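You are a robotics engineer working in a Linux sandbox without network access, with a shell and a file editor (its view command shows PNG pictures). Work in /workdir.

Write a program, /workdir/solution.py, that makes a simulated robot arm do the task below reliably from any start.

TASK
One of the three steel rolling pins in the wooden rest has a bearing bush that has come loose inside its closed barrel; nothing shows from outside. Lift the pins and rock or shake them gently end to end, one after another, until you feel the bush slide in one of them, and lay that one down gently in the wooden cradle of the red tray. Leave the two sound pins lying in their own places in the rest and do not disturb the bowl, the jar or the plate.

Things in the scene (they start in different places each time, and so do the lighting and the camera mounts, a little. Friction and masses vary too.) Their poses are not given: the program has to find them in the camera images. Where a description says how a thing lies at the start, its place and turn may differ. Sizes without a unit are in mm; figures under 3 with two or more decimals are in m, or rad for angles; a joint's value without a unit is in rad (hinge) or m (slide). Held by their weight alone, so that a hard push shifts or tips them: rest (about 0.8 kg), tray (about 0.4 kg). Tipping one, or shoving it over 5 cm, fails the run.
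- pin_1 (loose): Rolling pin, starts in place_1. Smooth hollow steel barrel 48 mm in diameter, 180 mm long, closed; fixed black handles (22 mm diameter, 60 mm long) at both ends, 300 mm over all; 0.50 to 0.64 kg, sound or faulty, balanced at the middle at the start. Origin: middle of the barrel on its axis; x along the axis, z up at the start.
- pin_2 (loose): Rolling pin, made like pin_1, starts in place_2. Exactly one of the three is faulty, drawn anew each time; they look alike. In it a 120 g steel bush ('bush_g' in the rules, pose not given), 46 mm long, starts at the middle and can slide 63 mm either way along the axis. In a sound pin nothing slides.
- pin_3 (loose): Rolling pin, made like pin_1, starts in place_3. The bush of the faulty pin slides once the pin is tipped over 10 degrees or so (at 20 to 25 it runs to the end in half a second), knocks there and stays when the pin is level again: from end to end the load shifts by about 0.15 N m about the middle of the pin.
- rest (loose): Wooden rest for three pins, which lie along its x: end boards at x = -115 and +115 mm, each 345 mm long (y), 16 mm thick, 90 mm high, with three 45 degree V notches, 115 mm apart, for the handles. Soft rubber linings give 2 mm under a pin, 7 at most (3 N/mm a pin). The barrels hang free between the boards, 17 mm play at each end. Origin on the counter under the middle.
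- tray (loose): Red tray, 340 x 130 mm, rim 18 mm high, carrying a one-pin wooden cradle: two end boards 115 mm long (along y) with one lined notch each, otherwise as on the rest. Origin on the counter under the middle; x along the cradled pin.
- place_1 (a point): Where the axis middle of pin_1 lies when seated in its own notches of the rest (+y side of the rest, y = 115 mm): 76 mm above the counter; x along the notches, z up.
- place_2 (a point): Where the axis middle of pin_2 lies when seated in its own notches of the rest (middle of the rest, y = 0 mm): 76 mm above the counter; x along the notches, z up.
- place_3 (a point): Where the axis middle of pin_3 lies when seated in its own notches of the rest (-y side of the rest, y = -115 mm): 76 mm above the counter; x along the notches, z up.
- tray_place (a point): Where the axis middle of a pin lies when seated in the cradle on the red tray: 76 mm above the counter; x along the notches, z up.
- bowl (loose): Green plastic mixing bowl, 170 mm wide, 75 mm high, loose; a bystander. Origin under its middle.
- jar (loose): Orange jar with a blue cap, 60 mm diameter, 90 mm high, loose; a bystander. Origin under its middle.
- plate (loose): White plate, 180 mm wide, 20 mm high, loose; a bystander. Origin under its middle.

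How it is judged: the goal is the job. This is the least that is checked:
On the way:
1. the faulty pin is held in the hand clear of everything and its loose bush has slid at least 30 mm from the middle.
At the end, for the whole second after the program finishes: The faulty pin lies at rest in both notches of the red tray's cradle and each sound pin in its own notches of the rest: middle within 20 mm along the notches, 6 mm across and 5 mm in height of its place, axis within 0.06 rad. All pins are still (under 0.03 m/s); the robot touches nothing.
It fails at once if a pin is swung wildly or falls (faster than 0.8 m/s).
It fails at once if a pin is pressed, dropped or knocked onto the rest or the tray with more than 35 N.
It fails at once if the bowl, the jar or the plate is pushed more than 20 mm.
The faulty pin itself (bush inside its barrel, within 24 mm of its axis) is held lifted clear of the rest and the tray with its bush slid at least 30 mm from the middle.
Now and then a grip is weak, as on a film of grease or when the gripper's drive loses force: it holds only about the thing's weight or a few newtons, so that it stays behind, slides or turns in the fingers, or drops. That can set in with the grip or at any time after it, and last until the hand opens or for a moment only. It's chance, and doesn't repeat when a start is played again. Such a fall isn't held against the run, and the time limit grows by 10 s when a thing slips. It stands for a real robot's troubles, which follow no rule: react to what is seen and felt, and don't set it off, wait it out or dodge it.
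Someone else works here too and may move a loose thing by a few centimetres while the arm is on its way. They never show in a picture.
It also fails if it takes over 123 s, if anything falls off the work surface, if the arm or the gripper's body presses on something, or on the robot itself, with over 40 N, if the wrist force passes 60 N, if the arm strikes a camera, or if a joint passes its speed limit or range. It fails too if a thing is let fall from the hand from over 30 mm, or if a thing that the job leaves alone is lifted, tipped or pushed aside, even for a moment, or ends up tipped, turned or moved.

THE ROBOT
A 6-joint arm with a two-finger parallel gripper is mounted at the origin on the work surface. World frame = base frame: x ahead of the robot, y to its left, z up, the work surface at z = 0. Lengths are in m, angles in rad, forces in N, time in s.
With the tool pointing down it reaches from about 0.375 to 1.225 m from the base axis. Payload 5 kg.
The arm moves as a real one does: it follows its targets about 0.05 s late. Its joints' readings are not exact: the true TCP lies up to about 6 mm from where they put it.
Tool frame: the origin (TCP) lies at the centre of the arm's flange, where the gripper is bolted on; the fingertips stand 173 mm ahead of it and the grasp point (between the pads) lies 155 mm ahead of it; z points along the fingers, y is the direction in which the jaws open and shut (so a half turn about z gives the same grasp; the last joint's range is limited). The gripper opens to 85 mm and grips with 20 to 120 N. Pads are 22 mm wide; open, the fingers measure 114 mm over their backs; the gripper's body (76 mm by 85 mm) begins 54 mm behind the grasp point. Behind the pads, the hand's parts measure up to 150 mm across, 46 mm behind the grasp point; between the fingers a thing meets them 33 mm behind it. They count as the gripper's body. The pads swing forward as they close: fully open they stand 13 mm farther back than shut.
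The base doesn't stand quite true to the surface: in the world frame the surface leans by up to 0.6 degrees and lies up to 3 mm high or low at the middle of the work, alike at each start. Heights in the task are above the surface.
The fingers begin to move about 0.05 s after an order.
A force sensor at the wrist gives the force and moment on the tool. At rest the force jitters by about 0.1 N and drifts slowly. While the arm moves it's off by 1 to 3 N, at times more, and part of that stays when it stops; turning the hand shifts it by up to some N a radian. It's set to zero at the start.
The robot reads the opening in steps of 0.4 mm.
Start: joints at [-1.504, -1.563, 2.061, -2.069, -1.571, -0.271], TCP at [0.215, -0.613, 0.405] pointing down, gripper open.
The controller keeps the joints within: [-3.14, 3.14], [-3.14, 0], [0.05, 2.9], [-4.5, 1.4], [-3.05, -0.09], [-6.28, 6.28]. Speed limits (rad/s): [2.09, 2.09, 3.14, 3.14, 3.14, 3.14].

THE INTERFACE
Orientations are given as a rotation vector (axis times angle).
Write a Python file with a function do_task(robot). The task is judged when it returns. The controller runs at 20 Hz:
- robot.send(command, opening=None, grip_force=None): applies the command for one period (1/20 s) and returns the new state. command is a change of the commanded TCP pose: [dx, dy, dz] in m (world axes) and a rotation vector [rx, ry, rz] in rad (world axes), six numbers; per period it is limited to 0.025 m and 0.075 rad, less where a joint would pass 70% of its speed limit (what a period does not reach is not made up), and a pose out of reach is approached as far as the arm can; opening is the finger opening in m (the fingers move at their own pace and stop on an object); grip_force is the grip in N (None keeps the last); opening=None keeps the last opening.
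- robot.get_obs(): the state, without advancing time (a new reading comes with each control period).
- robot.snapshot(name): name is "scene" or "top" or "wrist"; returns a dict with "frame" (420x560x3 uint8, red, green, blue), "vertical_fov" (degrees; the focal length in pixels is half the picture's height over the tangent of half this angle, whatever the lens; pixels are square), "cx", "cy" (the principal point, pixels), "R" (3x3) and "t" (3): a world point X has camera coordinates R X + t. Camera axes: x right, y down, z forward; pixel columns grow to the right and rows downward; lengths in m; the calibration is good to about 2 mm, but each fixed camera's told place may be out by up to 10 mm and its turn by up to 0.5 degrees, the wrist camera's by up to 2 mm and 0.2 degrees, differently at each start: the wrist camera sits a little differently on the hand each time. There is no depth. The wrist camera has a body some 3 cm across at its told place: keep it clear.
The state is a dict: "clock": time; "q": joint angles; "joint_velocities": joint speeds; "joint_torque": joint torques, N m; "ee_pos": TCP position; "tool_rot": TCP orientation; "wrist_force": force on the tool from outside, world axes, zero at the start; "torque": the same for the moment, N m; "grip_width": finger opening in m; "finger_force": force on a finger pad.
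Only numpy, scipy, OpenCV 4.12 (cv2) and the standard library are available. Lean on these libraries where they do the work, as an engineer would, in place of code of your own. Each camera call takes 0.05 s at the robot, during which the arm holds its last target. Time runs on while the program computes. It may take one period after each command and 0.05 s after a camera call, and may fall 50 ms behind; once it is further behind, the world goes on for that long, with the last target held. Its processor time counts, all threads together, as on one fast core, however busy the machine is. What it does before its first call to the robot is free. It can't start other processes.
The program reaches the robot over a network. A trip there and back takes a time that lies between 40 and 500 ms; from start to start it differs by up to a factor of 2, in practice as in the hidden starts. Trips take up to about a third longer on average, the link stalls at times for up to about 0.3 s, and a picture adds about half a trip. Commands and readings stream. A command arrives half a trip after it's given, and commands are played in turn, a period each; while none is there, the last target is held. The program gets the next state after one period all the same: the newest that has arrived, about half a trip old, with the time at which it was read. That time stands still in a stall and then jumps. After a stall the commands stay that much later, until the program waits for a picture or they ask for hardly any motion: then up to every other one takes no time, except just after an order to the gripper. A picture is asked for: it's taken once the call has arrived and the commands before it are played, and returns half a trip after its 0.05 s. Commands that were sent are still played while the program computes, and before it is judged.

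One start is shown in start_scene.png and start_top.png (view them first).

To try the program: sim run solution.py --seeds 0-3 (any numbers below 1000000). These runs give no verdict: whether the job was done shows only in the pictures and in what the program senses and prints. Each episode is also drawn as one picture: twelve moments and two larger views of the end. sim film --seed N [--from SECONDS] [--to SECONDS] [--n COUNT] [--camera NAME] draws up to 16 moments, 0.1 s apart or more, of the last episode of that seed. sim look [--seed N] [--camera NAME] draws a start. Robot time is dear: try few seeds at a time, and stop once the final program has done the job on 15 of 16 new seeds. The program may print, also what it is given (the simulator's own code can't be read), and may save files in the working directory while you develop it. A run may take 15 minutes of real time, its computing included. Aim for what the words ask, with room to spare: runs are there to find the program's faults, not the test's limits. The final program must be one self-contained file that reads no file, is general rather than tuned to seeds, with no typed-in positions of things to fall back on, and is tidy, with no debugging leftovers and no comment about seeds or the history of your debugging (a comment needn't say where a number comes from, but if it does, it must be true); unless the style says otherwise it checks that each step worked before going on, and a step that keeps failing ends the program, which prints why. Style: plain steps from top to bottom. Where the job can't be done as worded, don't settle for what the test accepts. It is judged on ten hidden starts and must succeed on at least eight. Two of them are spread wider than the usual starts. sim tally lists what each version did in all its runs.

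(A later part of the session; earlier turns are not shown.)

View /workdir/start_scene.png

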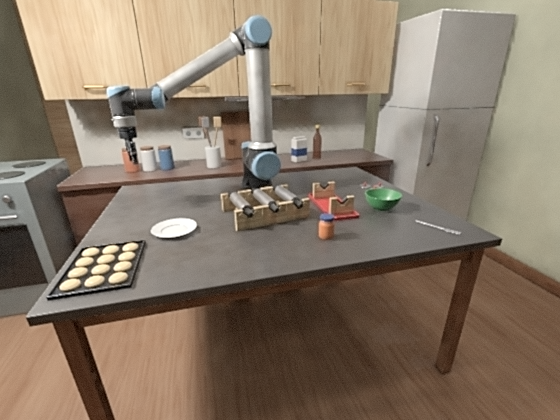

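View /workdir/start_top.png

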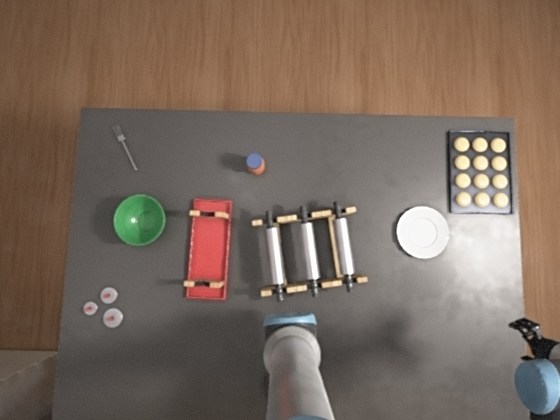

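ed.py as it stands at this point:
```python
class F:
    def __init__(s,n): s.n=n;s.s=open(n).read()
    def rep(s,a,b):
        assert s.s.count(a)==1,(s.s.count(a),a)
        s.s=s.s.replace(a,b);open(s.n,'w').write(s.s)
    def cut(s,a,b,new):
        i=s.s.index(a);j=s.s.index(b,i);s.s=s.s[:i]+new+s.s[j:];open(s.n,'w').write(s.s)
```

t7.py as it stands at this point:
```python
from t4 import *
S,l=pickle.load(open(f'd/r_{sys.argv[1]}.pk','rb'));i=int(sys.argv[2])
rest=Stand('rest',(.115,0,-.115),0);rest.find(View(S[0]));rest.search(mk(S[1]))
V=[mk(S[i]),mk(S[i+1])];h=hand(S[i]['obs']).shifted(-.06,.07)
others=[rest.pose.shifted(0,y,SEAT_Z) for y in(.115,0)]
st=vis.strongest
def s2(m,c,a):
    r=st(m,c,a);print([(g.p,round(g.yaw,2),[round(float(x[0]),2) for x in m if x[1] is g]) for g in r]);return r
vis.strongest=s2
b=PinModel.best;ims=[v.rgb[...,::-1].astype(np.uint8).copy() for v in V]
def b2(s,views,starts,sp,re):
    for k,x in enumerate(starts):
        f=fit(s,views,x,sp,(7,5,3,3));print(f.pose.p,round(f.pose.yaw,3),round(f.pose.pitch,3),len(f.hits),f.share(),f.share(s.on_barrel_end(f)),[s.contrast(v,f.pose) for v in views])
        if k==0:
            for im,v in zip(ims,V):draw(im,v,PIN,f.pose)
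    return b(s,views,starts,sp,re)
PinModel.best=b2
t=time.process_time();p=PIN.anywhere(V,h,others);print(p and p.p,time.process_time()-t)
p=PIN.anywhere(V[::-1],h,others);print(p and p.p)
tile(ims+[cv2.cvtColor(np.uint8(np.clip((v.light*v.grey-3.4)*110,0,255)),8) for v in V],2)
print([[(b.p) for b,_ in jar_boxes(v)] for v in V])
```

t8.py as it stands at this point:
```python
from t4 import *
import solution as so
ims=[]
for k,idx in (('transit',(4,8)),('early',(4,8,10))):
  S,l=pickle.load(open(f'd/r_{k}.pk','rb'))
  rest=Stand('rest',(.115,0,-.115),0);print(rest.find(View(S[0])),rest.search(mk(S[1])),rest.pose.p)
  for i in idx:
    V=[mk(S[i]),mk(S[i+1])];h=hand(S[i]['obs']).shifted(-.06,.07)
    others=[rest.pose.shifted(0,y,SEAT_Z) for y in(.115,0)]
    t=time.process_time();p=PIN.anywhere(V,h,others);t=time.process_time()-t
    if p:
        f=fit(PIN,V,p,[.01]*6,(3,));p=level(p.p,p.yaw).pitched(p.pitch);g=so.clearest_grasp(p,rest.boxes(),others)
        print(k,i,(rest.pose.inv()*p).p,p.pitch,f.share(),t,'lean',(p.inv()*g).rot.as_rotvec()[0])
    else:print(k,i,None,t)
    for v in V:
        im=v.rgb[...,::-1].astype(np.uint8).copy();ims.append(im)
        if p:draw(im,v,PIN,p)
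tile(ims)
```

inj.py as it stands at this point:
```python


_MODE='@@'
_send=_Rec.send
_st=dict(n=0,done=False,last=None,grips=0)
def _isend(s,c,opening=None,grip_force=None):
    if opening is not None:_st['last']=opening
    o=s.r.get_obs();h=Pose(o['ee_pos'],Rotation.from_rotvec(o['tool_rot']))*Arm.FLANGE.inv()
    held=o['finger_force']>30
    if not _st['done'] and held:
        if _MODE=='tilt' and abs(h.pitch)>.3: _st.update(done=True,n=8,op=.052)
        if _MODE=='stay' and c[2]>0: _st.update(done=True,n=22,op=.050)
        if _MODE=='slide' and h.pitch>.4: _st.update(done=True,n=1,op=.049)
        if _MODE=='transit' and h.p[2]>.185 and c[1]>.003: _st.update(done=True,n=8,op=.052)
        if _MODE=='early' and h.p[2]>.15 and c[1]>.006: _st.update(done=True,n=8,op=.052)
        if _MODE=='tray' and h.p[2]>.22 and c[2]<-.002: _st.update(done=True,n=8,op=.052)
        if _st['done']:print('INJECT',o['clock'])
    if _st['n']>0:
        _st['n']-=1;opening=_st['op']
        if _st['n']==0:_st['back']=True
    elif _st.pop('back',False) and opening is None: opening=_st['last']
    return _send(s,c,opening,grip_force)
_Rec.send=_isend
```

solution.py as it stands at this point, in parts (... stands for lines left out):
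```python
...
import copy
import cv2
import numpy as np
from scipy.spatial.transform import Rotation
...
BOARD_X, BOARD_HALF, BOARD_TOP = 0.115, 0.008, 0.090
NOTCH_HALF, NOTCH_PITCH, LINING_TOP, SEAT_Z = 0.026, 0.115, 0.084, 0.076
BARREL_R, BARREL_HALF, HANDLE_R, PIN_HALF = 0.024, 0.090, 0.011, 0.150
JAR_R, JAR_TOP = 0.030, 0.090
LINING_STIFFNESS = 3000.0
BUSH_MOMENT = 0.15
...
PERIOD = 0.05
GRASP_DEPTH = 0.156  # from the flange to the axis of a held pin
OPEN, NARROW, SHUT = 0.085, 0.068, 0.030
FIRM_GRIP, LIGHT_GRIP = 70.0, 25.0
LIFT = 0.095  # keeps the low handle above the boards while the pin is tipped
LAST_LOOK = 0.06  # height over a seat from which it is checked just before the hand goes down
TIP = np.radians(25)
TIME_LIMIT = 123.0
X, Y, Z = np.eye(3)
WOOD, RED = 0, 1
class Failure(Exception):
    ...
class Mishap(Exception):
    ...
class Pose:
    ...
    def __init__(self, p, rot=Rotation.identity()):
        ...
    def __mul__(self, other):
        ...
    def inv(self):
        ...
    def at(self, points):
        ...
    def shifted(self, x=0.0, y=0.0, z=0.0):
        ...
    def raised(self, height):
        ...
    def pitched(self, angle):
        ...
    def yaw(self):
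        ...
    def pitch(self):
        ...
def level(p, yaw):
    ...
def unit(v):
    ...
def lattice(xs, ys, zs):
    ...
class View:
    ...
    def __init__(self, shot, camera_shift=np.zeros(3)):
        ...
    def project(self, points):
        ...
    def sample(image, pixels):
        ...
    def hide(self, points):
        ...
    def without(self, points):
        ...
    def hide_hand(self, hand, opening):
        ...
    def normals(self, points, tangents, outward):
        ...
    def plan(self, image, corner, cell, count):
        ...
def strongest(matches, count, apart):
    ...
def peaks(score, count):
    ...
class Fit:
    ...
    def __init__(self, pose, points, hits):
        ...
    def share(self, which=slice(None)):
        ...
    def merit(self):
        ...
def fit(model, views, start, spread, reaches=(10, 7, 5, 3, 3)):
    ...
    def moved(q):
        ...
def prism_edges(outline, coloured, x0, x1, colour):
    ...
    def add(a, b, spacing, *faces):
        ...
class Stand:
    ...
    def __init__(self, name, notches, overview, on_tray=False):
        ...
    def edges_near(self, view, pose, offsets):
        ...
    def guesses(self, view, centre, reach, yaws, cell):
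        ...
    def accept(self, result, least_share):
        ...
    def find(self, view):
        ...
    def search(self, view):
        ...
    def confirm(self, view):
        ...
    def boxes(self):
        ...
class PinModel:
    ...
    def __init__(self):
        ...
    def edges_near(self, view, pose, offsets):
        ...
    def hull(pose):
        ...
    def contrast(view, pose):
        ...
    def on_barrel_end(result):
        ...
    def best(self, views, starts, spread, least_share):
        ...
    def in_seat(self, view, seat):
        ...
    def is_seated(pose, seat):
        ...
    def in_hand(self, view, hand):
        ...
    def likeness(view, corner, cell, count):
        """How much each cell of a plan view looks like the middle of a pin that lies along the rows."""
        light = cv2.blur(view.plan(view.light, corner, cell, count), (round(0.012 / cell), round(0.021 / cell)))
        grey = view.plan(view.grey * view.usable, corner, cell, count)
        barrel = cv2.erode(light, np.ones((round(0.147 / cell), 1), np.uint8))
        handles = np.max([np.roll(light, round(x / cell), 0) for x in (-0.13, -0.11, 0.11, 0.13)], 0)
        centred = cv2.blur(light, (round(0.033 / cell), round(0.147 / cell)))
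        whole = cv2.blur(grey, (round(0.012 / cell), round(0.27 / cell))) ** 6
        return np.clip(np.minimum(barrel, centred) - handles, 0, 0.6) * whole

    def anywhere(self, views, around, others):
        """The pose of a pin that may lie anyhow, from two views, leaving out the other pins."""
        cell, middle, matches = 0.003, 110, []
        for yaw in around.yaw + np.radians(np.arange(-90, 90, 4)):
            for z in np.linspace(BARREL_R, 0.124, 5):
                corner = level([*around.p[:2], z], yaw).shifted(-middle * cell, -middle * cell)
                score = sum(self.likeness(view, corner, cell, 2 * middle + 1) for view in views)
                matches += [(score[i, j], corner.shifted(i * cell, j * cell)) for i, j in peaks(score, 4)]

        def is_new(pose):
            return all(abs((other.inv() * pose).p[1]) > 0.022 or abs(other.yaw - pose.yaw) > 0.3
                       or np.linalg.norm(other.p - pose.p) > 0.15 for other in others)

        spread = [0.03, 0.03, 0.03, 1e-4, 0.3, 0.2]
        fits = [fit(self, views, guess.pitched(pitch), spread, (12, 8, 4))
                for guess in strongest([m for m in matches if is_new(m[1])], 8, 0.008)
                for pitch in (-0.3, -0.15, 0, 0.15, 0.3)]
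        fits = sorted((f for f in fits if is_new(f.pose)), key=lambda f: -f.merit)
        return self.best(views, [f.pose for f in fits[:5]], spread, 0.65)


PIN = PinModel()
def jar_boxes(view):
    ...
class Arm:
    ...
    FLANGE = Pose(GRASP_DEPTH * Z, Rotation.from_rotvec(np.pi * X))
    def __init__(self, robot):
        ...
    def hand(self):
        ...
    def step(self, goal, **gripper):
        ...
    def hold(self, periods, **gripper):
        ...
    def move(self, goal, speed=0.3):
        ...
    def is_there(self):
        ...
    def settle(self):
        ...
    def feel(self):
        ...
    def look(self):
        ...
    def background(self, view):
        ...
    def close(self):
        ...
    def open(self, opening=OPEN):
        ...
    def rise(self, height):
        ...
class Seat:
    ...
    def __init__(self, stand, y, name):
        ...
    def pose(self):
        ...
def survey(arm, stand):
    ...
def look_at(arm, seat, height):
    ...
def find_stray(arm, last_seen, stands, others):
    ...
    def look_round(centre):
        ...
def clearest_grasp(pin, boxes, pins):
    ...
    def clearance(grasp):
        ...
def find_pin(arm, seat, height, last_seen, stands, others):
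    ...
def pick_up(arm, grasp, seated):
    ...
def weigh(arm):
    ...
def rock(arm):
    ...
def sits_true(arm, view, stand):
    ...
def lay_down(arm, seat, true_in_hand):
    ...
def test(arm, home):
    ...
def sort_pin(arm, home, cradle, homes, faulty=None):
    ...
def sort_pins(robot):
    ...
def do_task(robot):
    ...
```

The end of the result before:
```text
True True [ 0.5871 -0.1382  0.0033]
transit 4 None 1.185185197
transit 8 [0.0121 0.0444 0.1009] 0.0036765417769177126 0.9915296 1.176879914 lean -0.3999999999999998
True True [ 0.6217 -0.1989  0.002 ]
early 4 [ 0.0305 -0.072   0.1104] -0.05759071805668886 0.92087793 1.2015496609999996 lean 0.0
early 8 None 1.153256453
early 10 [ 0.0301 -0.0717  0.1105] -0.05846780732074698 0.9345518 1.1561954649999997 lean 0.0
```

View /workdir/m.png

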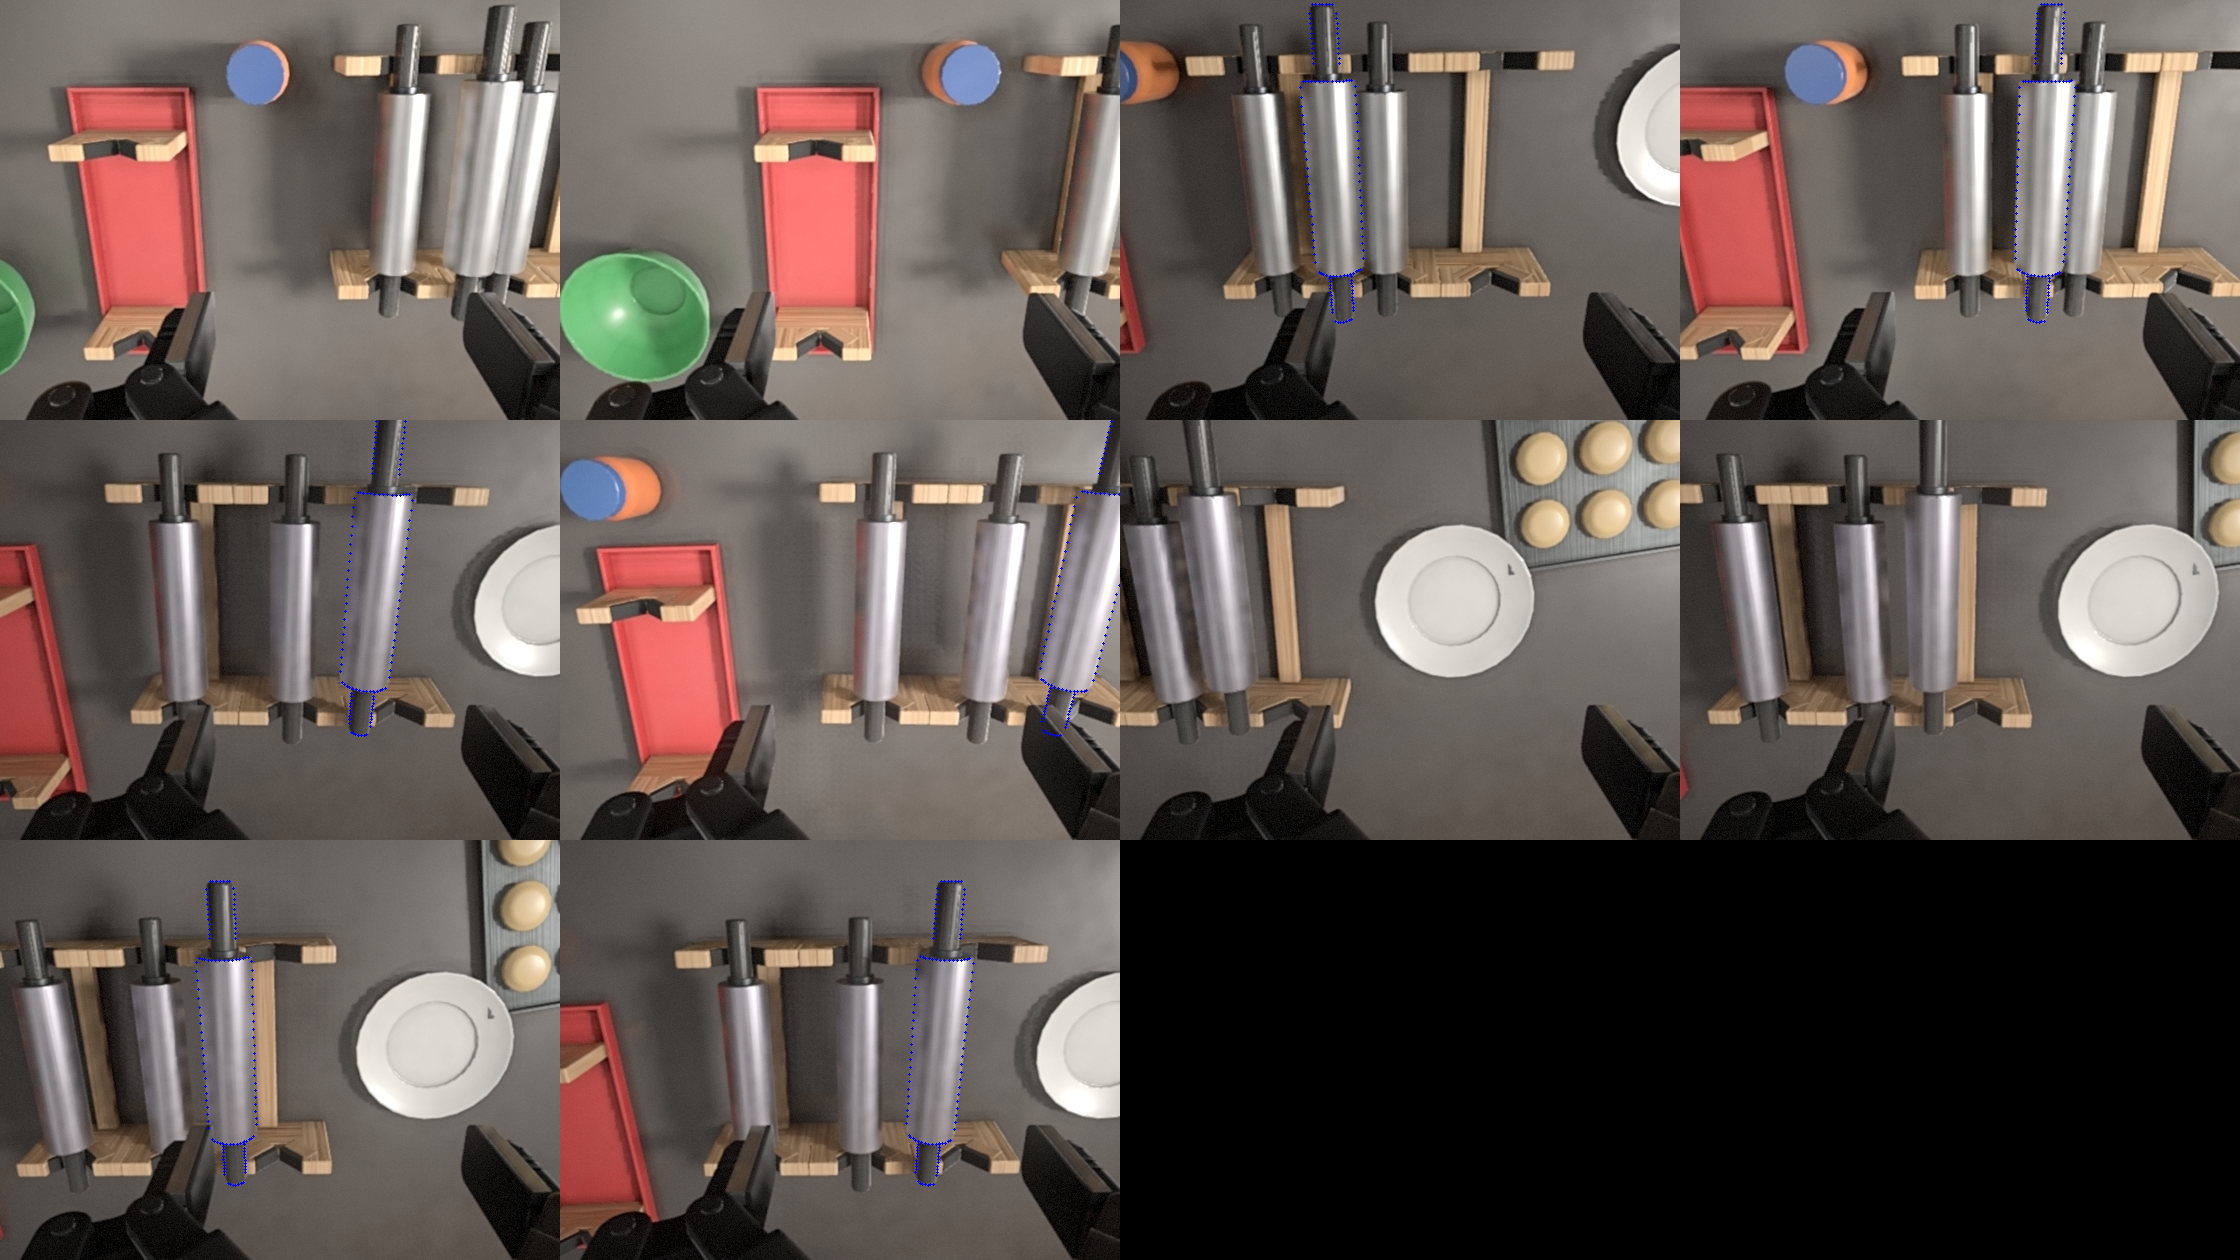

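```bash
cd /workdir; sed -i 's/round(g.yaw,2)/round(float(g.yaw),2)/' t7.py; OMP_NUM_THREADS=1 python3 t7.py early 8 | head -8; OMP_NUM_THREADS=1 python3 t7.py early 4 | head -8
```

```text
[(array([ 0.5877, -0.4629,  0.024 ]), -0.75, [1.16]), (array([ 0.5871, -0.4652,  0.024 ]), -0.68, [1.12]), (array([ 0.5821, -0.4694,  0.024 ]), -0.89, [1.12]), (array([ 0.5703, -0.471 ,  0.024 ]), -0.61, [1.11]), (array([ 0.5775, -0.4759,  0.049 ]), -0.54, [1.1]), (array([ 0.5652, -0.4789,  0.024 ]), -0.54, [1.1]), (array([ 0.571, -0.473,  0.024]), -0.82, [1.09]), (array([ 0.587 , -0.4681,  0.049 ]), -0.61, [1.09])]
[ 0.5674 -0.4917  0.0082] -0.601 -0.102 264 0.35596138 0.8575625 [np.float32(0.56321096), np.float32(0.26712084)]
[ 0.5658 -0.4919  0.0021] -0.573 -0.033 264 0.33881328 0.87615854 [np.float32(0.6409626), np.float32(0.6625891)]
[ 0.5809 -0.4729  0.0101] -0.855 0.019 264 0.3416528 0.41879278 [np.float32(0.57983303), np.float32(0.3285823)]
[ 0.5662 -0.492   0.0043] -0.479 -0.053 264 0.33477914 0.86147535 [np.float32(0.62176657), np.float32(0.63188314)]
[ 0.5659 -0.4923  0.0037] -0.48 -0.048 264 0.35730508 0.87876266 [np.float32(0.6235924), np.float32(0.63089514)]
None 1.29330527
[(array([ 0.5877, -0.4629,  0.024 ]), -0.75, [1.16]), (array([ 0.5871, -0.4652,  0.024 ]), -0.68, [1.12]), (array([ 0.5821, -0.4694,  0.024 ]), -0.89, [1.12]), (array([ 0.5703, -0.471 ,  0.024 ]), -0.61, [1.11]), (array([ 0.5775, -0.4759,  0.049 ]), -0.54, [1.1]), (array([ 0.5652, -0.4789,  0.024 ]), -0.54, [1.1]), (array([ 0.571, -0.473,  0.024]), -0.82, [1.09]), (array([ 0.587 , -0.4681,  0.049 ]), -0.61, [1.09])]
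[(array([ 0.6448, -0.2678,  0.124 ]), -0.2, [0.67]), (array([ 0.6289, -0.2708,  0.099 ]), -0.2, [0.64]), (array([ 0.5573, -0.4844,  0.024 ]), -1.38, [0.6]), (array([ 0.5709, -0.4757,  0.049 ]), -1.38, [0.6]), (array([ 0.565 , -0.4834,  0.024 ]), -1.31, [0.6]), (array([ 0.5541, -0.4894,  0.024 ]), -1.31, [0.6]), (array([ 0.6036, -0.4914,  0.024 ]), -1.24, [0.6]), (array([ 0.6313, -0.4909,  0.024 ]), -1.17, [0.6])]
[ 0.6396 -0.275   0.1125] -0.181 -0.058 178 0.9094483 0.871716 [np.float32(0.34686184), nan]
[ 0.6396 -0.275   0.1125] -0.181 -0.058 178 0.9094645 0.872021 [np.float32(0.34564877), nan]
[ 0.6396 -0.275   0.1125] -0.181 -0.058 178 0.9151085 0.87300706 [np.float32(0.34643316), nan]
[ 0.6396 -0.275   0.1125] -0.181 -0.058 178 0.9205058 0.87115914 [np.float32(0.34892082), nan]
[ 0.6396 -0.275   0.1125] -0.181 -0.058 178 0.9149023 0.8721189 [np.float32(0.34892082), nan]
[ 0.6396 -0.275   0.1125] 1.260123031
[(array([ 0.6448, -0.2678,  0.124 ]), -0.2, [0.67]), (array([ 0.6289, -0.2708,  0.099 ]), -0.2, [0.64]), (array([ 0.5573, -0.4844,  0.024 ]), -1.38, [0.6]), (array([ 0.5709, -0.4757,  0.049 ]), -1.38, [0.6]), (array([ 0.565 , -0.4834,  0.024 ]), -1.31, [0.6]), (array([ 0.5541, -0.4894,  0.024 ]), -1.31, [0.6]), (array([ 0.6036, -0.4914,  0.024 ]), -1.24, [0.6]), (array([ 0.6313, -0.4909,  0.024 ]), -1.17, [0.6])]
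```

```bash
cd /workdir; python3 - <<'E'
from ed import F
v=F('vis.py')
v.rep('''        centred = cv2.blur(light, (round(0.033 / cell), round(0.147 / cell)))
''','''        centred = cv2.blur(light, (round(0.033 / cell), round(0.147 / cell)))
        beside = cv2.morphologyEx(barrel, cv2.MORPH_OPEN, np.ones((1, round(0.063 / cell)), np.uint8))
''')
v.rep("np.minimum(barrel, centred) - handles, 0, 0.6)","np.minimum(np.minimum(barrel, centred) - handles, 2 * (barrel - beside)), 0, 0.6)")
v.rep('''        """How much each cell of a plan view looks like the middle of a pin that lies along the rows."""''','''        """How much each cell of a plan view looks like the middle of a pin that lies along its x.

        That is a narrow light strip with dark handles at both ends, all of it without colour.
        """''')
E
cat vis.py act.py > solution.py;OMP_NUM_THREADS=1 python3 t8.py;  OMP_NUM_THREADS=1 python3 t7.py early 8 | head -2
for m in transit early tray stay slide; do (cat solution.py rec.py; sed "s/@@/$m/" inj.py) > x_$m.py; done
cp d/r_transit.pk old/; cp d/r_early.pk old/
sim run x_transit.py --seeds 2;  cp d/r_73270800.pk d/r_transit.pk; sim run x_tray.py --seeds 4; cp d/r_77641042.pk d/r_tray.pk
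```

```text
True True [ 0.5871 -0.1382  0.0033]
transit 4 None 1.201493387
transit 8 [0.0121 0.0444 0.1009] 0.0036765417769177126 0.9915296 1.206829972 lean -0.3999999999999998
True True [ 0.6217 -0.1989  0.002 ]
early 4 [ 0.0305 -0.072   0.1104] -0.057594787179630125 0.90987164 1.1802009240000002 lean 0.0
early 8 None 1.1837482439999993
early 10 [ 0.0301 -0.0717  0.1105] -0.058449059276872245 0.93860763 1.2000096029999998 lean 0.0
[(array([ 0.5768, -0.493 ,  0.024 ]), -0.41, [0.91]), (array([ 0.5771, -0.4875,  0.049 ]), -0.34, [0.91]), (array([ 0.5829, -0.48  ,  0.074 ]), -0.34, [0.9]), (array([ 0.5703, -0.4811,  0.024 ]), 0.57, [0.88]), (array([ 0.5744, -0.4874,  0.024 ]), 0.5, [0.88]), (array([ 0.5741, -0.496 ,  0.024 ]), -0.34, [0.86]), (array([ 0.567 , -0.4783,  0.024 ]), 0.64, [0.85]), (array([ 0.5804, -0.4847,  0.049 ]), -0.41, [0.85])]
[ 0.5698 -0.4893  0.0128] -0.451 -0.113 264 0.35186842 0.9166667 [np.float32(0.5946684), np.float32(0.63866615)]
seed 2: ran (56.79 s, 3.35 s of it while the program computed)
  peaks (forces smoothed over 0.04 s; joint_speed as a share of its limit): {'wrist_N': 8.94, 'joint_speed': 0.37}; upsets: ['tray was moved 19 mm at 41.4 s']
  printed:
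      [0.4] rest 0.25 True hits 300 0.92 0.94/60 [ 0.5989 -0.1312  0.    ] -0.165
      [0.5] tray 0.25 True hits 275 0.96 1.00/20 [0.5871 0.2747 0.    ] -0.187
      [3.6] rest 0.5 True hits 204 0.96 0.89/50 [-11.8  -7.1   3.3] -0.169
      [5.7] rest 0.6 True hits 89 1.00 1.00/15 [ 0.3  0.2 -0.2] -0.167
         seat -0.0
    pin_3: the moment shifts by 0.143 N m.
      [17.6] rest 0.6 True hits 37 1.00 1.00/11 [-0.2 -0.9 -0.6] -0.169
         inhand [-0.3 -1.3 -0.1] -0.001 sides 0.92 end 0.97/15
    INJECT 18.8
    pin_3: the pin slipped out of the fingers.
      [24.6] rest 0.5 True hits 251 0.97 0.69/51 [-0.9 -0.   1.5] -0.171
      [24.7] tray 0.5 True hits 199 1.00 1.00/14 [-8.3 -8.1  1.8] -0.179
      [29.6] rest 0.5 True hits 248 0.96 0.75/50 [ 0.1 -0.6 -0.3] -0.17
    The pin is not in its notches.
      [40.7] tray 0.5 True hits 88 1.00 1.00/7 [ 0.9  1.9 -1.5] -0.182
         inhand [-0.  -0.2  0.1] -0.004 sides 0.99 end 0.96/15
      [42.2] tray 0.6 False hits 15 0.00 0.00/7 [0.5797 0.2688 0.0004] -0.183
      [43.8] tray 0.5 True hits 60 1.00 1.00/12 [16.9 -9.2 -0.3] -0.182
    The tray has been moved by 19 mm.
      [45.5] tray 0.6 True hits 56 1.00 0.92/7 [-0.4  0.5  0.5] -0.184
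      [52.7] tray 0.6 True hits 124 0.79 1.00/10 [ 0.1 -0.8  1.6] -0.181
         seat 0.4
      [55.3] rest 0.5 True hits 241 0.95 0.90/49 [0.3 0.7 0.3] -0.17
         seat 0.5
         seat 0.4
    Done: pin_3 has the loose bush and lies in the tray.
    rec 73270800 end 55.3583
seed 2 drawn, picture: /workdir/pics/film_22_2.png
1 run
seed 4: ran (54.03 s, 3.46 s of it while the program computed)
  peaks (forces smoothed over 0.04 s; joint_speed as a share of its limit): {'wrist_N': 11.85, 'joint_speed': 0.36}
  printed:
      [0.3] rest 0.25 True hits 282 0.93 0.93/60 [ 0.6148 -0.1916 -0.    ] -0.174
      [0.5] tray 0.25 True hits 264 0.97 1.00/20 [ 0.5584  0.1729 -0.    ] -0.14
      [3.4] rest 0.5 True hits 177 0.96 0.90/50 [ 6.9 -7.3  1.9] -0.171
      [5.4] rest 0.6 True hits 69 0.91 1.00/15 [0.6 0.1 0.2] -0.171
         seat 0.3
    pin_3: the moment shifts by 0.144 N m.
      [16.7] rest 0.6 True hits 33 1.00 0.98/11 [-0.4 -0.8 -0.6] -0.168
         inhand [-0.3 -0.9 -2.1] 0.009 sides 0.99 end 0.97/15
      [20.1] tray 0.5 True hits 72 1.00 1.00/6 [ 9.1 -3.1 -1.3] -0.132
         inhand [-0.3 -0.4 -2.3] 0.008 sides 1.00 end 1.00/15
    INJECT 20.1417
    pin_3: the pin slipped out of the fingers.
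      [23.0] tray 0.6 True hits 158 1.00 1.00/10 [-4.3  8.8  2.5] -0.141
         seat None
      [26.6] tray 0.5 True hits 273 1.00 1.00/20 [-0.2  0.2  1. ] -0.142
      [31.5] rest 0.5 True hits 190 1.00 1.00/30 [0.9 0.1 1.9] -0.168
      [31.6] tray 0.5 True hits 213 0.96 1.00/15 [-0.7 -1.1 -0.5] -0.139
    The pin is not in its notches.
      [42.1] tray 0.5 True hits 85 1.00 1.00/7 [ 0.8  1.7 -2.7] -0.143
         inhand [ 0.4 -0.2 -1.5] 0.001 sides 1.00 end 0.99/15
      [43.6] tray 0.6 True hits 55 1.00 0.91/7 [ 0.4 -0.3  1.1] -0.142
      [50.1] tray 0.6 True hits 124 0.99 0.99/10 [ 0.  -0.7  0.4] -0.141
         seat 0.7
      [52.5] rest 0.5 True hits 190 0.98 0.90/49 [-1.  -0.3 -1.2] -0.166
         seat 0.6
         seat 0.5
    Done: pin_3 has the loose bush and lies in the tray.
    rec 77641042 end 52.6333
seed 4 drawn, picture: /workdir/pics/film_23_4.png
1 run
```

```bash
cd /workdir; python3 - <<'E'
from ed import F
v=F('vis.py')
v.rep("beside = cv2.morphologyEx(barrel, cv2","beside = cv2.morphologyEx(light, cv2")
E
cat vis.py act.py > solution.py; cp d/r_transit.pk d/r_transit2.pk; cp old/r_transit.pk d/; sed -i "s/('early',(4,8,10)))/('early',(4,8,10)),('transit2',(4,6)),('tray',(6,8)))/" t8.py; OMP_NUM_THREADS=1 python3 t8.py; sim film --seed 4 --from 20 --to 52 --n 16
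```

View /workdir/pics/film_23_4.png

View /workdir/m.png

```text
True True [ 0.5871 -0.1382  0.0033]
transit 4 None 0.942696113
transit 8 [0.0121 0.0444 0.1009] 0.0036018362410588827 0.98707145 0.9770523059999998 lean -0.39999999999999986
True True [ 0.6217 -0.1989  0.002 ]
early 4 None 0.9968077919999998
early 8 [ 0.0295 -0.0717  0.1096] -0.0586347954203824 0.9469881 0.9664187920000002 lean 0.1
early 10 [ 0.0301 -0.0717  0.1106] -0.05806559164473035 0.93839186 0.9526800959999999 lean 0.0
True True [ 0.5871 -0.1382  0.0033]
transit2 4 [0.0118 0.0442 0.1009] -0.0011682103282251246 0.94311535 0.9591624090000002 lean -0.3999999999999999
transit2 6 [0.0118 0.0439 0.1002] 0.0006559263146400914 0.9804262 1.0221018229999999 lean -0.39999999999999997
True True [ 0.6217 -0.1989  0.0019]
tray 6 [-0.0619  0.1989  0.0216] 0.006470771938536191 0.86809087 0.9542383469999987 lean -0.30000000000000004
tray 8 [-0.0622  0.199   0.0224] -0.001108321244614898 0.85886705 1.0066657770000003 lean -0.3
picture: /workdir/pics/part_0_4.png
```

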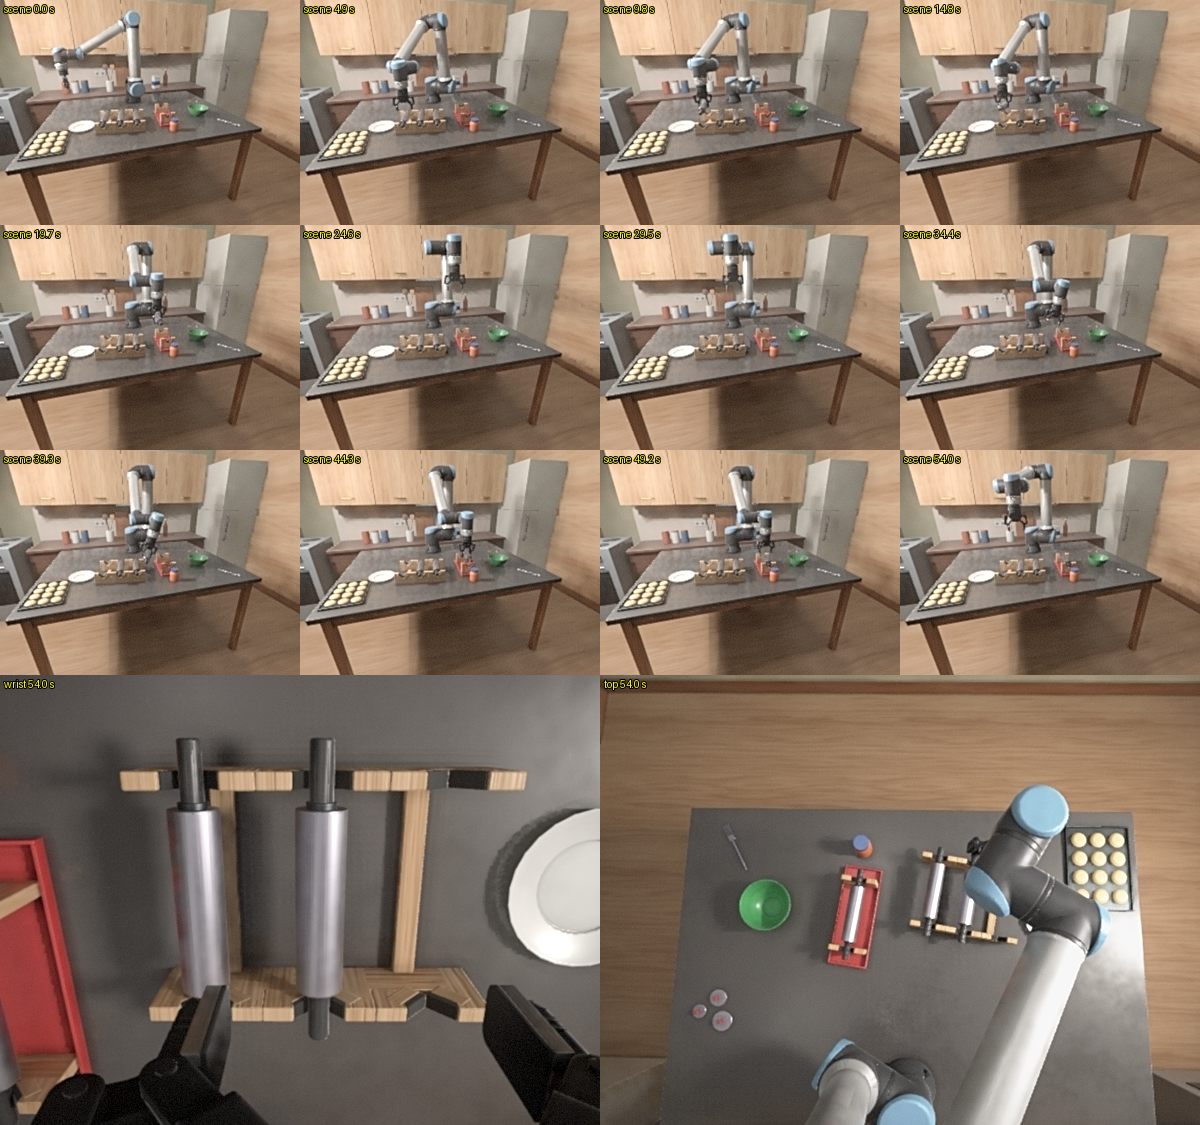

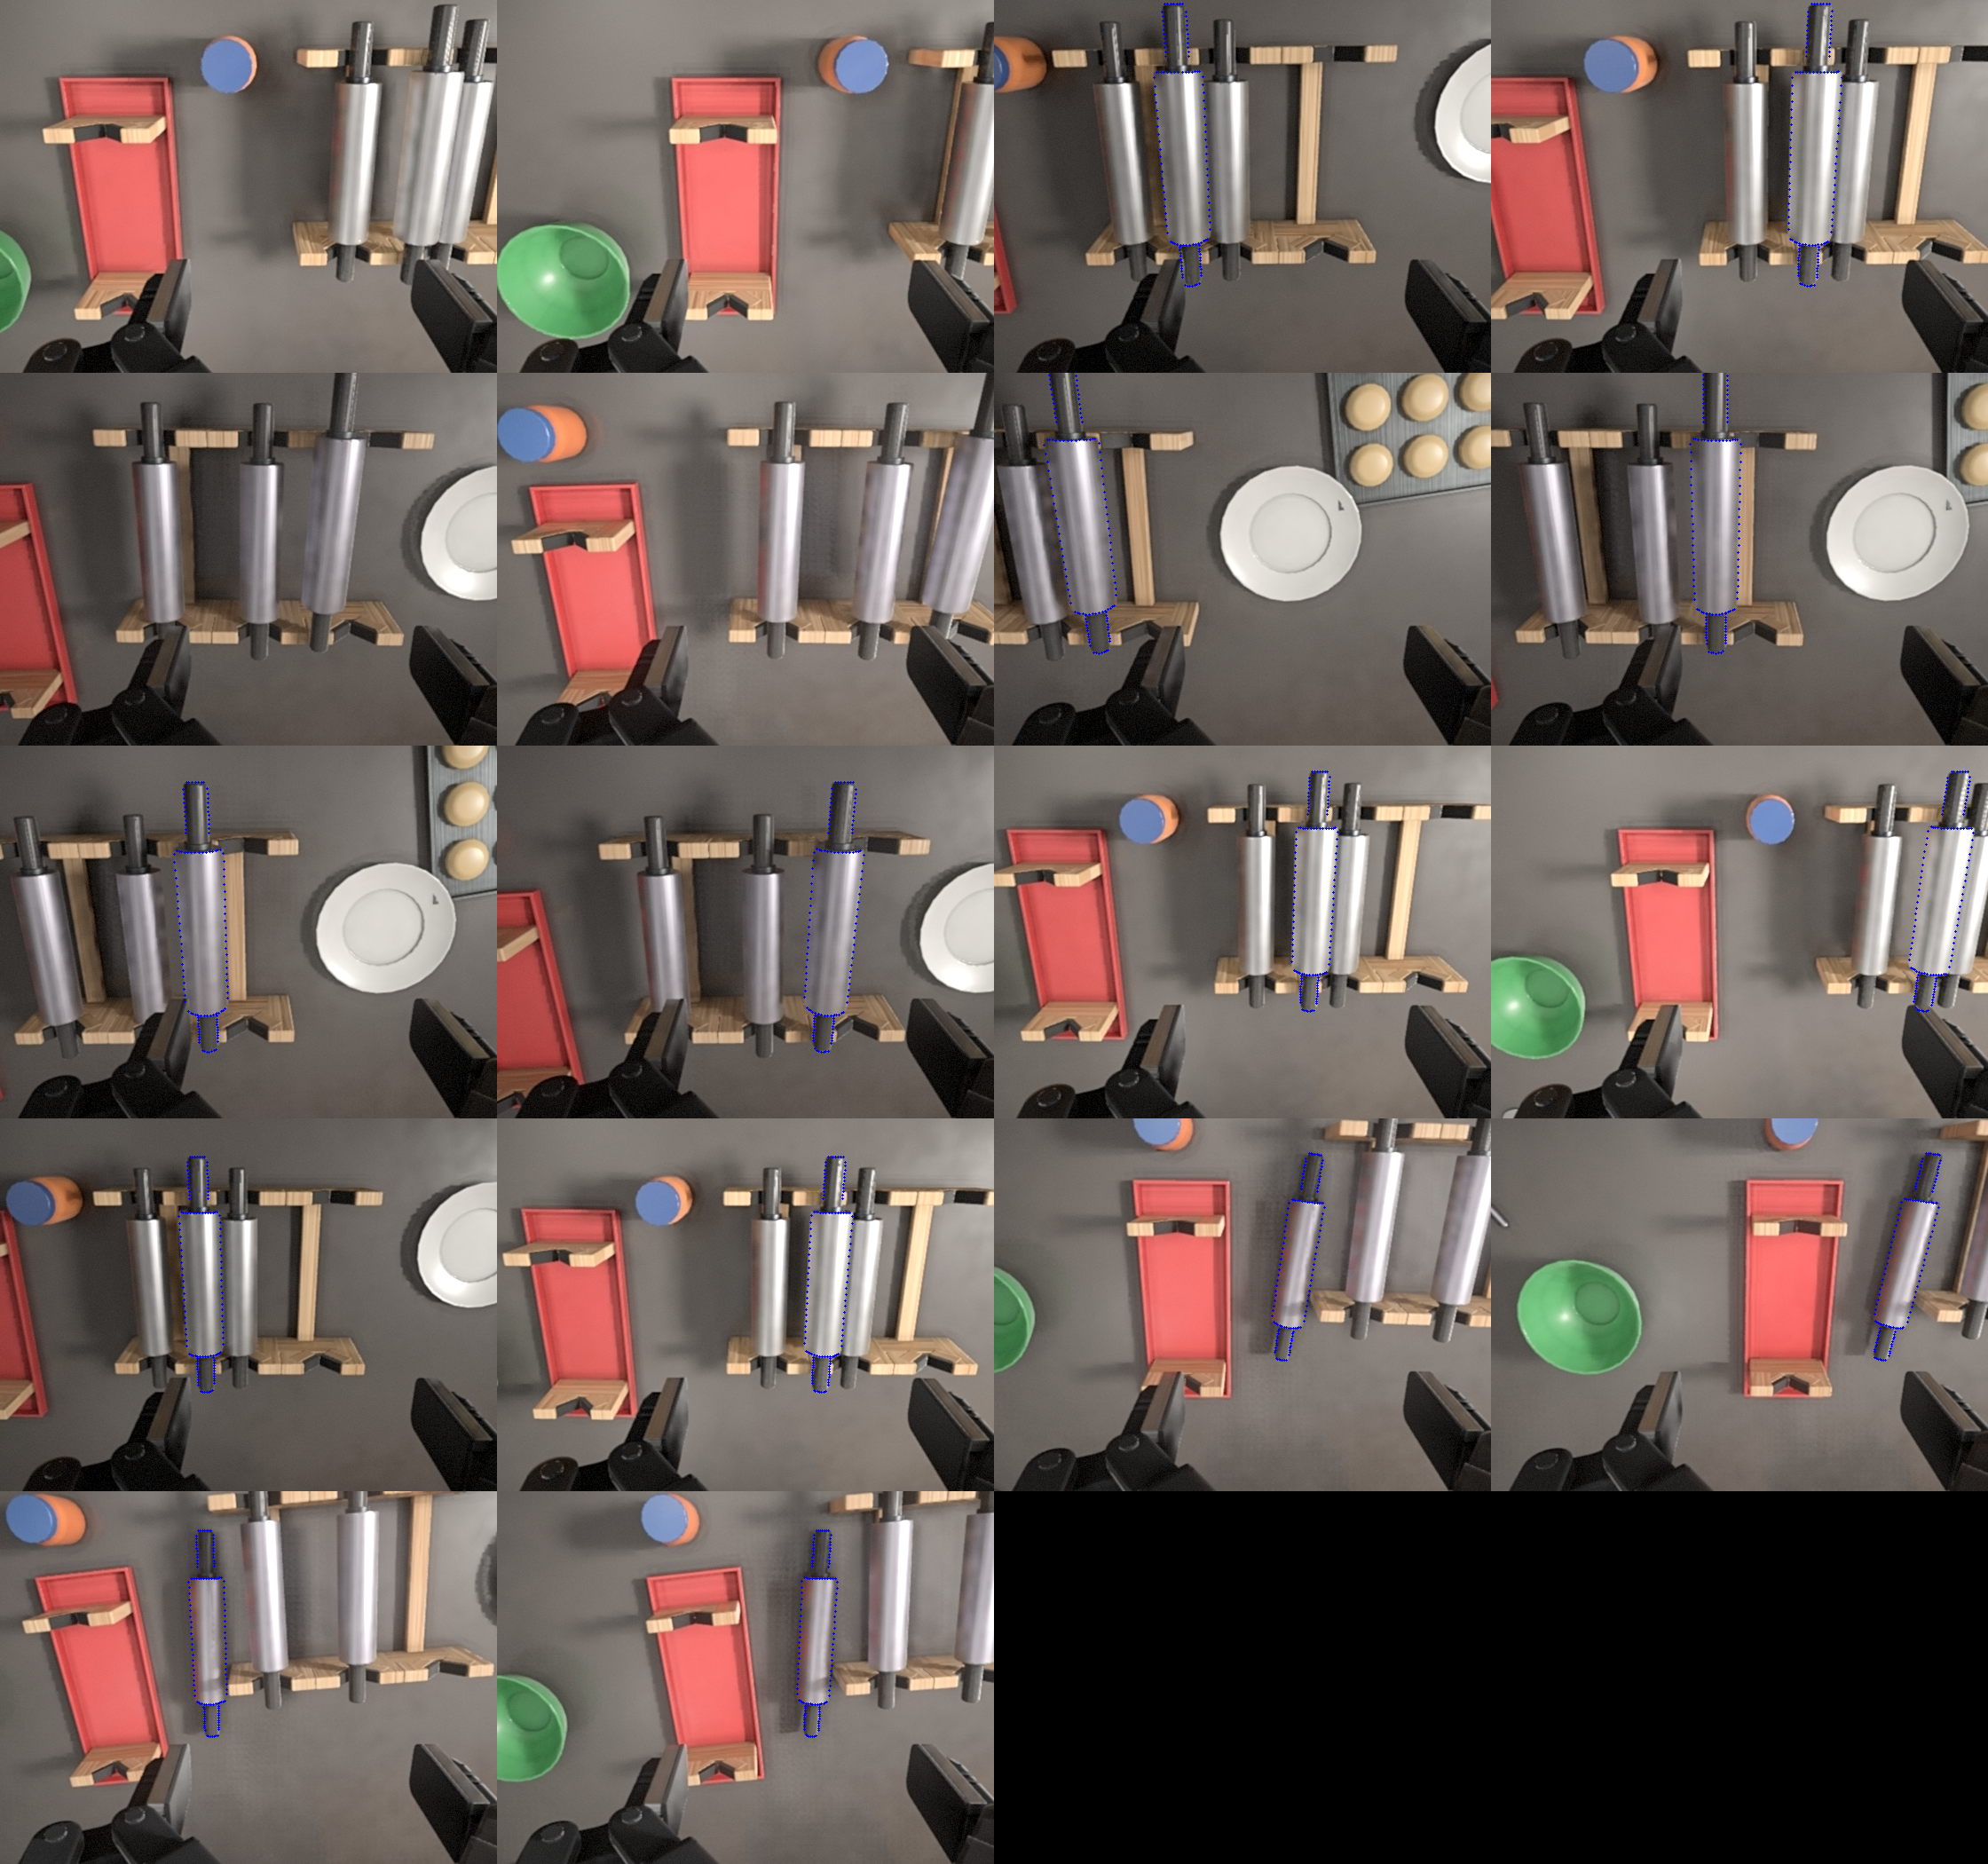

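```bash
cd /workdir; python3 - <<'E'
from ed import F
v=F('vis.py')
v.rep("** 6","** 4");v.rep("], 8, 0.008)","], 12, 0.01)")
i=F('inj.py')
i.rep("        if _MODE=='transit'","        if _MODE=='hover' and _st.get('tilted') and abs(h.pitch)<.003 and c[0]>0 and c[0]>.004 and abs(c[4])<1e-4: _st.update(cnt=_st.get('cnt',0)+1)\n        if _MODE=='hover' and _st.get('cnt',0)==4: _st.update(done=True,n=3,op=.052)\n        if h.pitch<-.3:_st['tilted']=1\n        if _MODE=='transit'")
i.rep("n=1,op=.049","n=1,op=.0485")
E
cat vis.py act.py > solution.py; OMP_NUM_THREADS=1 python3 t8.py
for m in slide hover; do (cat solution.py rec.py; sed "s/@@/$m/" inj.py) > x_$m.py; done
sim run x_slide.py --seeds 4;  cp d/r_77641042.pk d/r_slide.pk; sim run x_hover.py --seeds 6; cp d/r_73091708.pk d/r_hover.pk
```

```text
True True [ 0.5871 -0.1382  0.0033]
transit 4 None 1.096234731
transit 8 [0.0121 0.0444 0.1009] 0.0036018362410588827 0.98707145 1.0305457960000002 lean -0.39999999999999986
True True [ 0.6217 -0.1989  0.002 ]
early 4 None 1.0317431369999999
early 8 [ 0.0295 -0.0717  0.1096] -0.0586347954203824 0.9469881 1.0397203389999996 lean 0.1
early 10 [ 0.0301 -0.0717  0.1106] -0.05806559164473035 0.93839186 1.010105008 lean 0.0
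True True [ 0.5871 -0.1382  0.0033]
transit2 4 [0.0117 0.0442 0.1009] -0.0016054279352265268 0.94357634 0.995110532 lean -0.3999999999999999
transit2 6 [0.0118 0.0439 0.1002] 0.00032785878869891286 0.97998273 1.013962159 lean -0.3999999999999999
True True [ 0.6217 -0.1989  0.0019]
tray 6 [-0.0619  0.1989  0.0216] 0.006470771938536191 0.86809087 0.9393349010000005 lean -0.30000000000000004
tray 8 [-0.0622  0.199   0.0224] -0.001108321244614898 0.85886705 0.9541462859999985 lean -0.3
seed 4: ran (30.49 s, 0.78 s of it while the program computed)
  peaks (forces smoothed over 0.04 s; joint_speed as a share of its limit): {'wrist_N': 7.55, 'joint_speed': 0.36}
  printed:
      [0.4] rest 0.25 True hits 282 0.93 0.93/60 [ 0.6148 -0.1916 -0.    ] -0.174
      [0.5] tray 0.25 True hits 264 0.97 1.00/20 [ 0.5584  0.1729 -0.    ] -0.14
      [3.4] rest 0.5 True hits 181 0.98 0.90/50 [ 7.  -7.3  2. ] -0.171
      [5.4] rest 0.6 True hits 67 0.92 0.87/15 [0.7 0.3 0.2] -0.173
         seat 0.4
    INJECT 10.8083
    pin_3: the moment shifts by 0.126 N m.
      [16.8] rest 0.6 True hits 31 1.00 0.95/11 [-0.3 -0.6 -0.8] -0.17
         inhand [ 1.5 -1.3 -0.7] 0.010 sides 0.52 end 0.70/15
      [20.1] tray 0.5 True hits 74 1.00 1.00/7 [ 9.1 -2.7 -1.2] -0.132
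         inhand [ 1.6 -0.5  1. ] 0.006 sides 0.53 end 0.52/15
      [21.7] tray 0.6 True hits 58 1.00 0.77/7 [-0.1 -0.2  1.2] -0.132
      [26.5] tray 0.6 True hits 125 0.98 1.00/10 [ 0.2 -0.3  0.5] -0.127
         seat 0.2
      [29.0] rest 0.5 True hits 198 0.98 0.90/49 [-0.3  0.   0.8] -0.169
         seat 0.5
         seat 0.5
    Done: pin_3 has the loose bush and lies in the tray.
    rec 77641042 end 29.0917
seed 4 drawn, picture: /workdir/pics/film_24_4.png
1 run
seed 6: ran (77.52 s, 2.41 s of it while the program computed)
  peaks (forces smoothed over 0.04 s; joint_speed as a share of its limit): {'wrist_N': 8.8, 'joint_speed': 0.39}
  printed:
      [0.5] rest 0.25 True hits 303 0.97 1.00/60 [ 0.4213 -0.0451  0.    ] -0.045
      [0.6] tray 0.25 True hits 267 0.94 0.98/20 [0.4205 0.3481 0.    ] -0.064
      [3.9] rest 0.5 True hits 188 0.97 0.90/49 [ 3.6 -1.4  5.2] -0.053
      [5.9] rest 0.6 True hits 77 1.00 0.99/15 [ 0.3 -0.3 -0.7] -0.052
         seat 0.1
    pin_3: the moment shifts by -0.011 N m.
    INJECT 16.875
      [18.0] rest 0.6 True hits 45 1.00 1.00/10 [-0.6 -1.7 -0. ] -0.051
         inhand [-1.2 -2.5  0.4] -0.005 sides 0.50 end 0.03/15
    The pin has shifted in the fingers.
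    pin_3: the pin slipped out of the fingers.
      [20.1] rest 0.6 True hits 109 0.80 0.92/18 [0.2 0.1 0.4] -0.053
         seat None
      [24.1] rest 0.5 True hits 237 0.91 0.90/50 [-0.3  0.   1. ] -0.055
    The pin is not in its notches.
    pin_3: the moment shifts by -0.008 N m.
      [40.0] rest 0.6 True hits 47 1.00 1.00/11 [ 0.4 -1.1 -1.1] -0.055
         inhand [-0.2 -1.6 -1. ] 0.008 sides 0.94 end 1.00/15
      [47.6] rest 0.6 True hits 75 1.00 0.99/15 [ 0.1 -0.  -0.4] -0.054
         seat 0.1
      [49.4] rest 0.6 True hits 55 1.00 0.60/20 [0.5 0.4 0.4] -0.055
         seat 0.5
    pin_2: the moment shifts by 0.144 N m.
      [61.4] rest 0.6 True hits 58 1.00 0.58/16 [-0.1 -0.2 -0.4] -0.054
         inhand [-0.8 -0.2 -0.5] 0.009 sides 0.97 end 1.00/15
      [64.2] tray 0.5 True hits 76 1.00 1.00/7 [8.7 4.  1.3] -0.073
         inhand [-0.8 -0.3 -1. ] 0.008 sides 1.00 end 0.99/15
      [65.9] tray 0.6 True hits 60 1.00 1.00/7 [-0.  -0.4  0.9] -0.071
      [73.4] tray 0.6 True hits 130 0.89 1.00/10 [ 0.3 -0.4  1.2] -0.069
         seat -0.5
      [75.9] rest 0.5 True hits 229 0.99 0.89/49 [-0.7  0.2  1.2] -0.056
         seat 0.8
         seat 0.3
    Done: pin_2 has the loose bush and lies in the tray.
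    rec 73091708 end 76.0167
seed 6 drawn, picture: /workdir/pics/film_25_6.png
1 run
```

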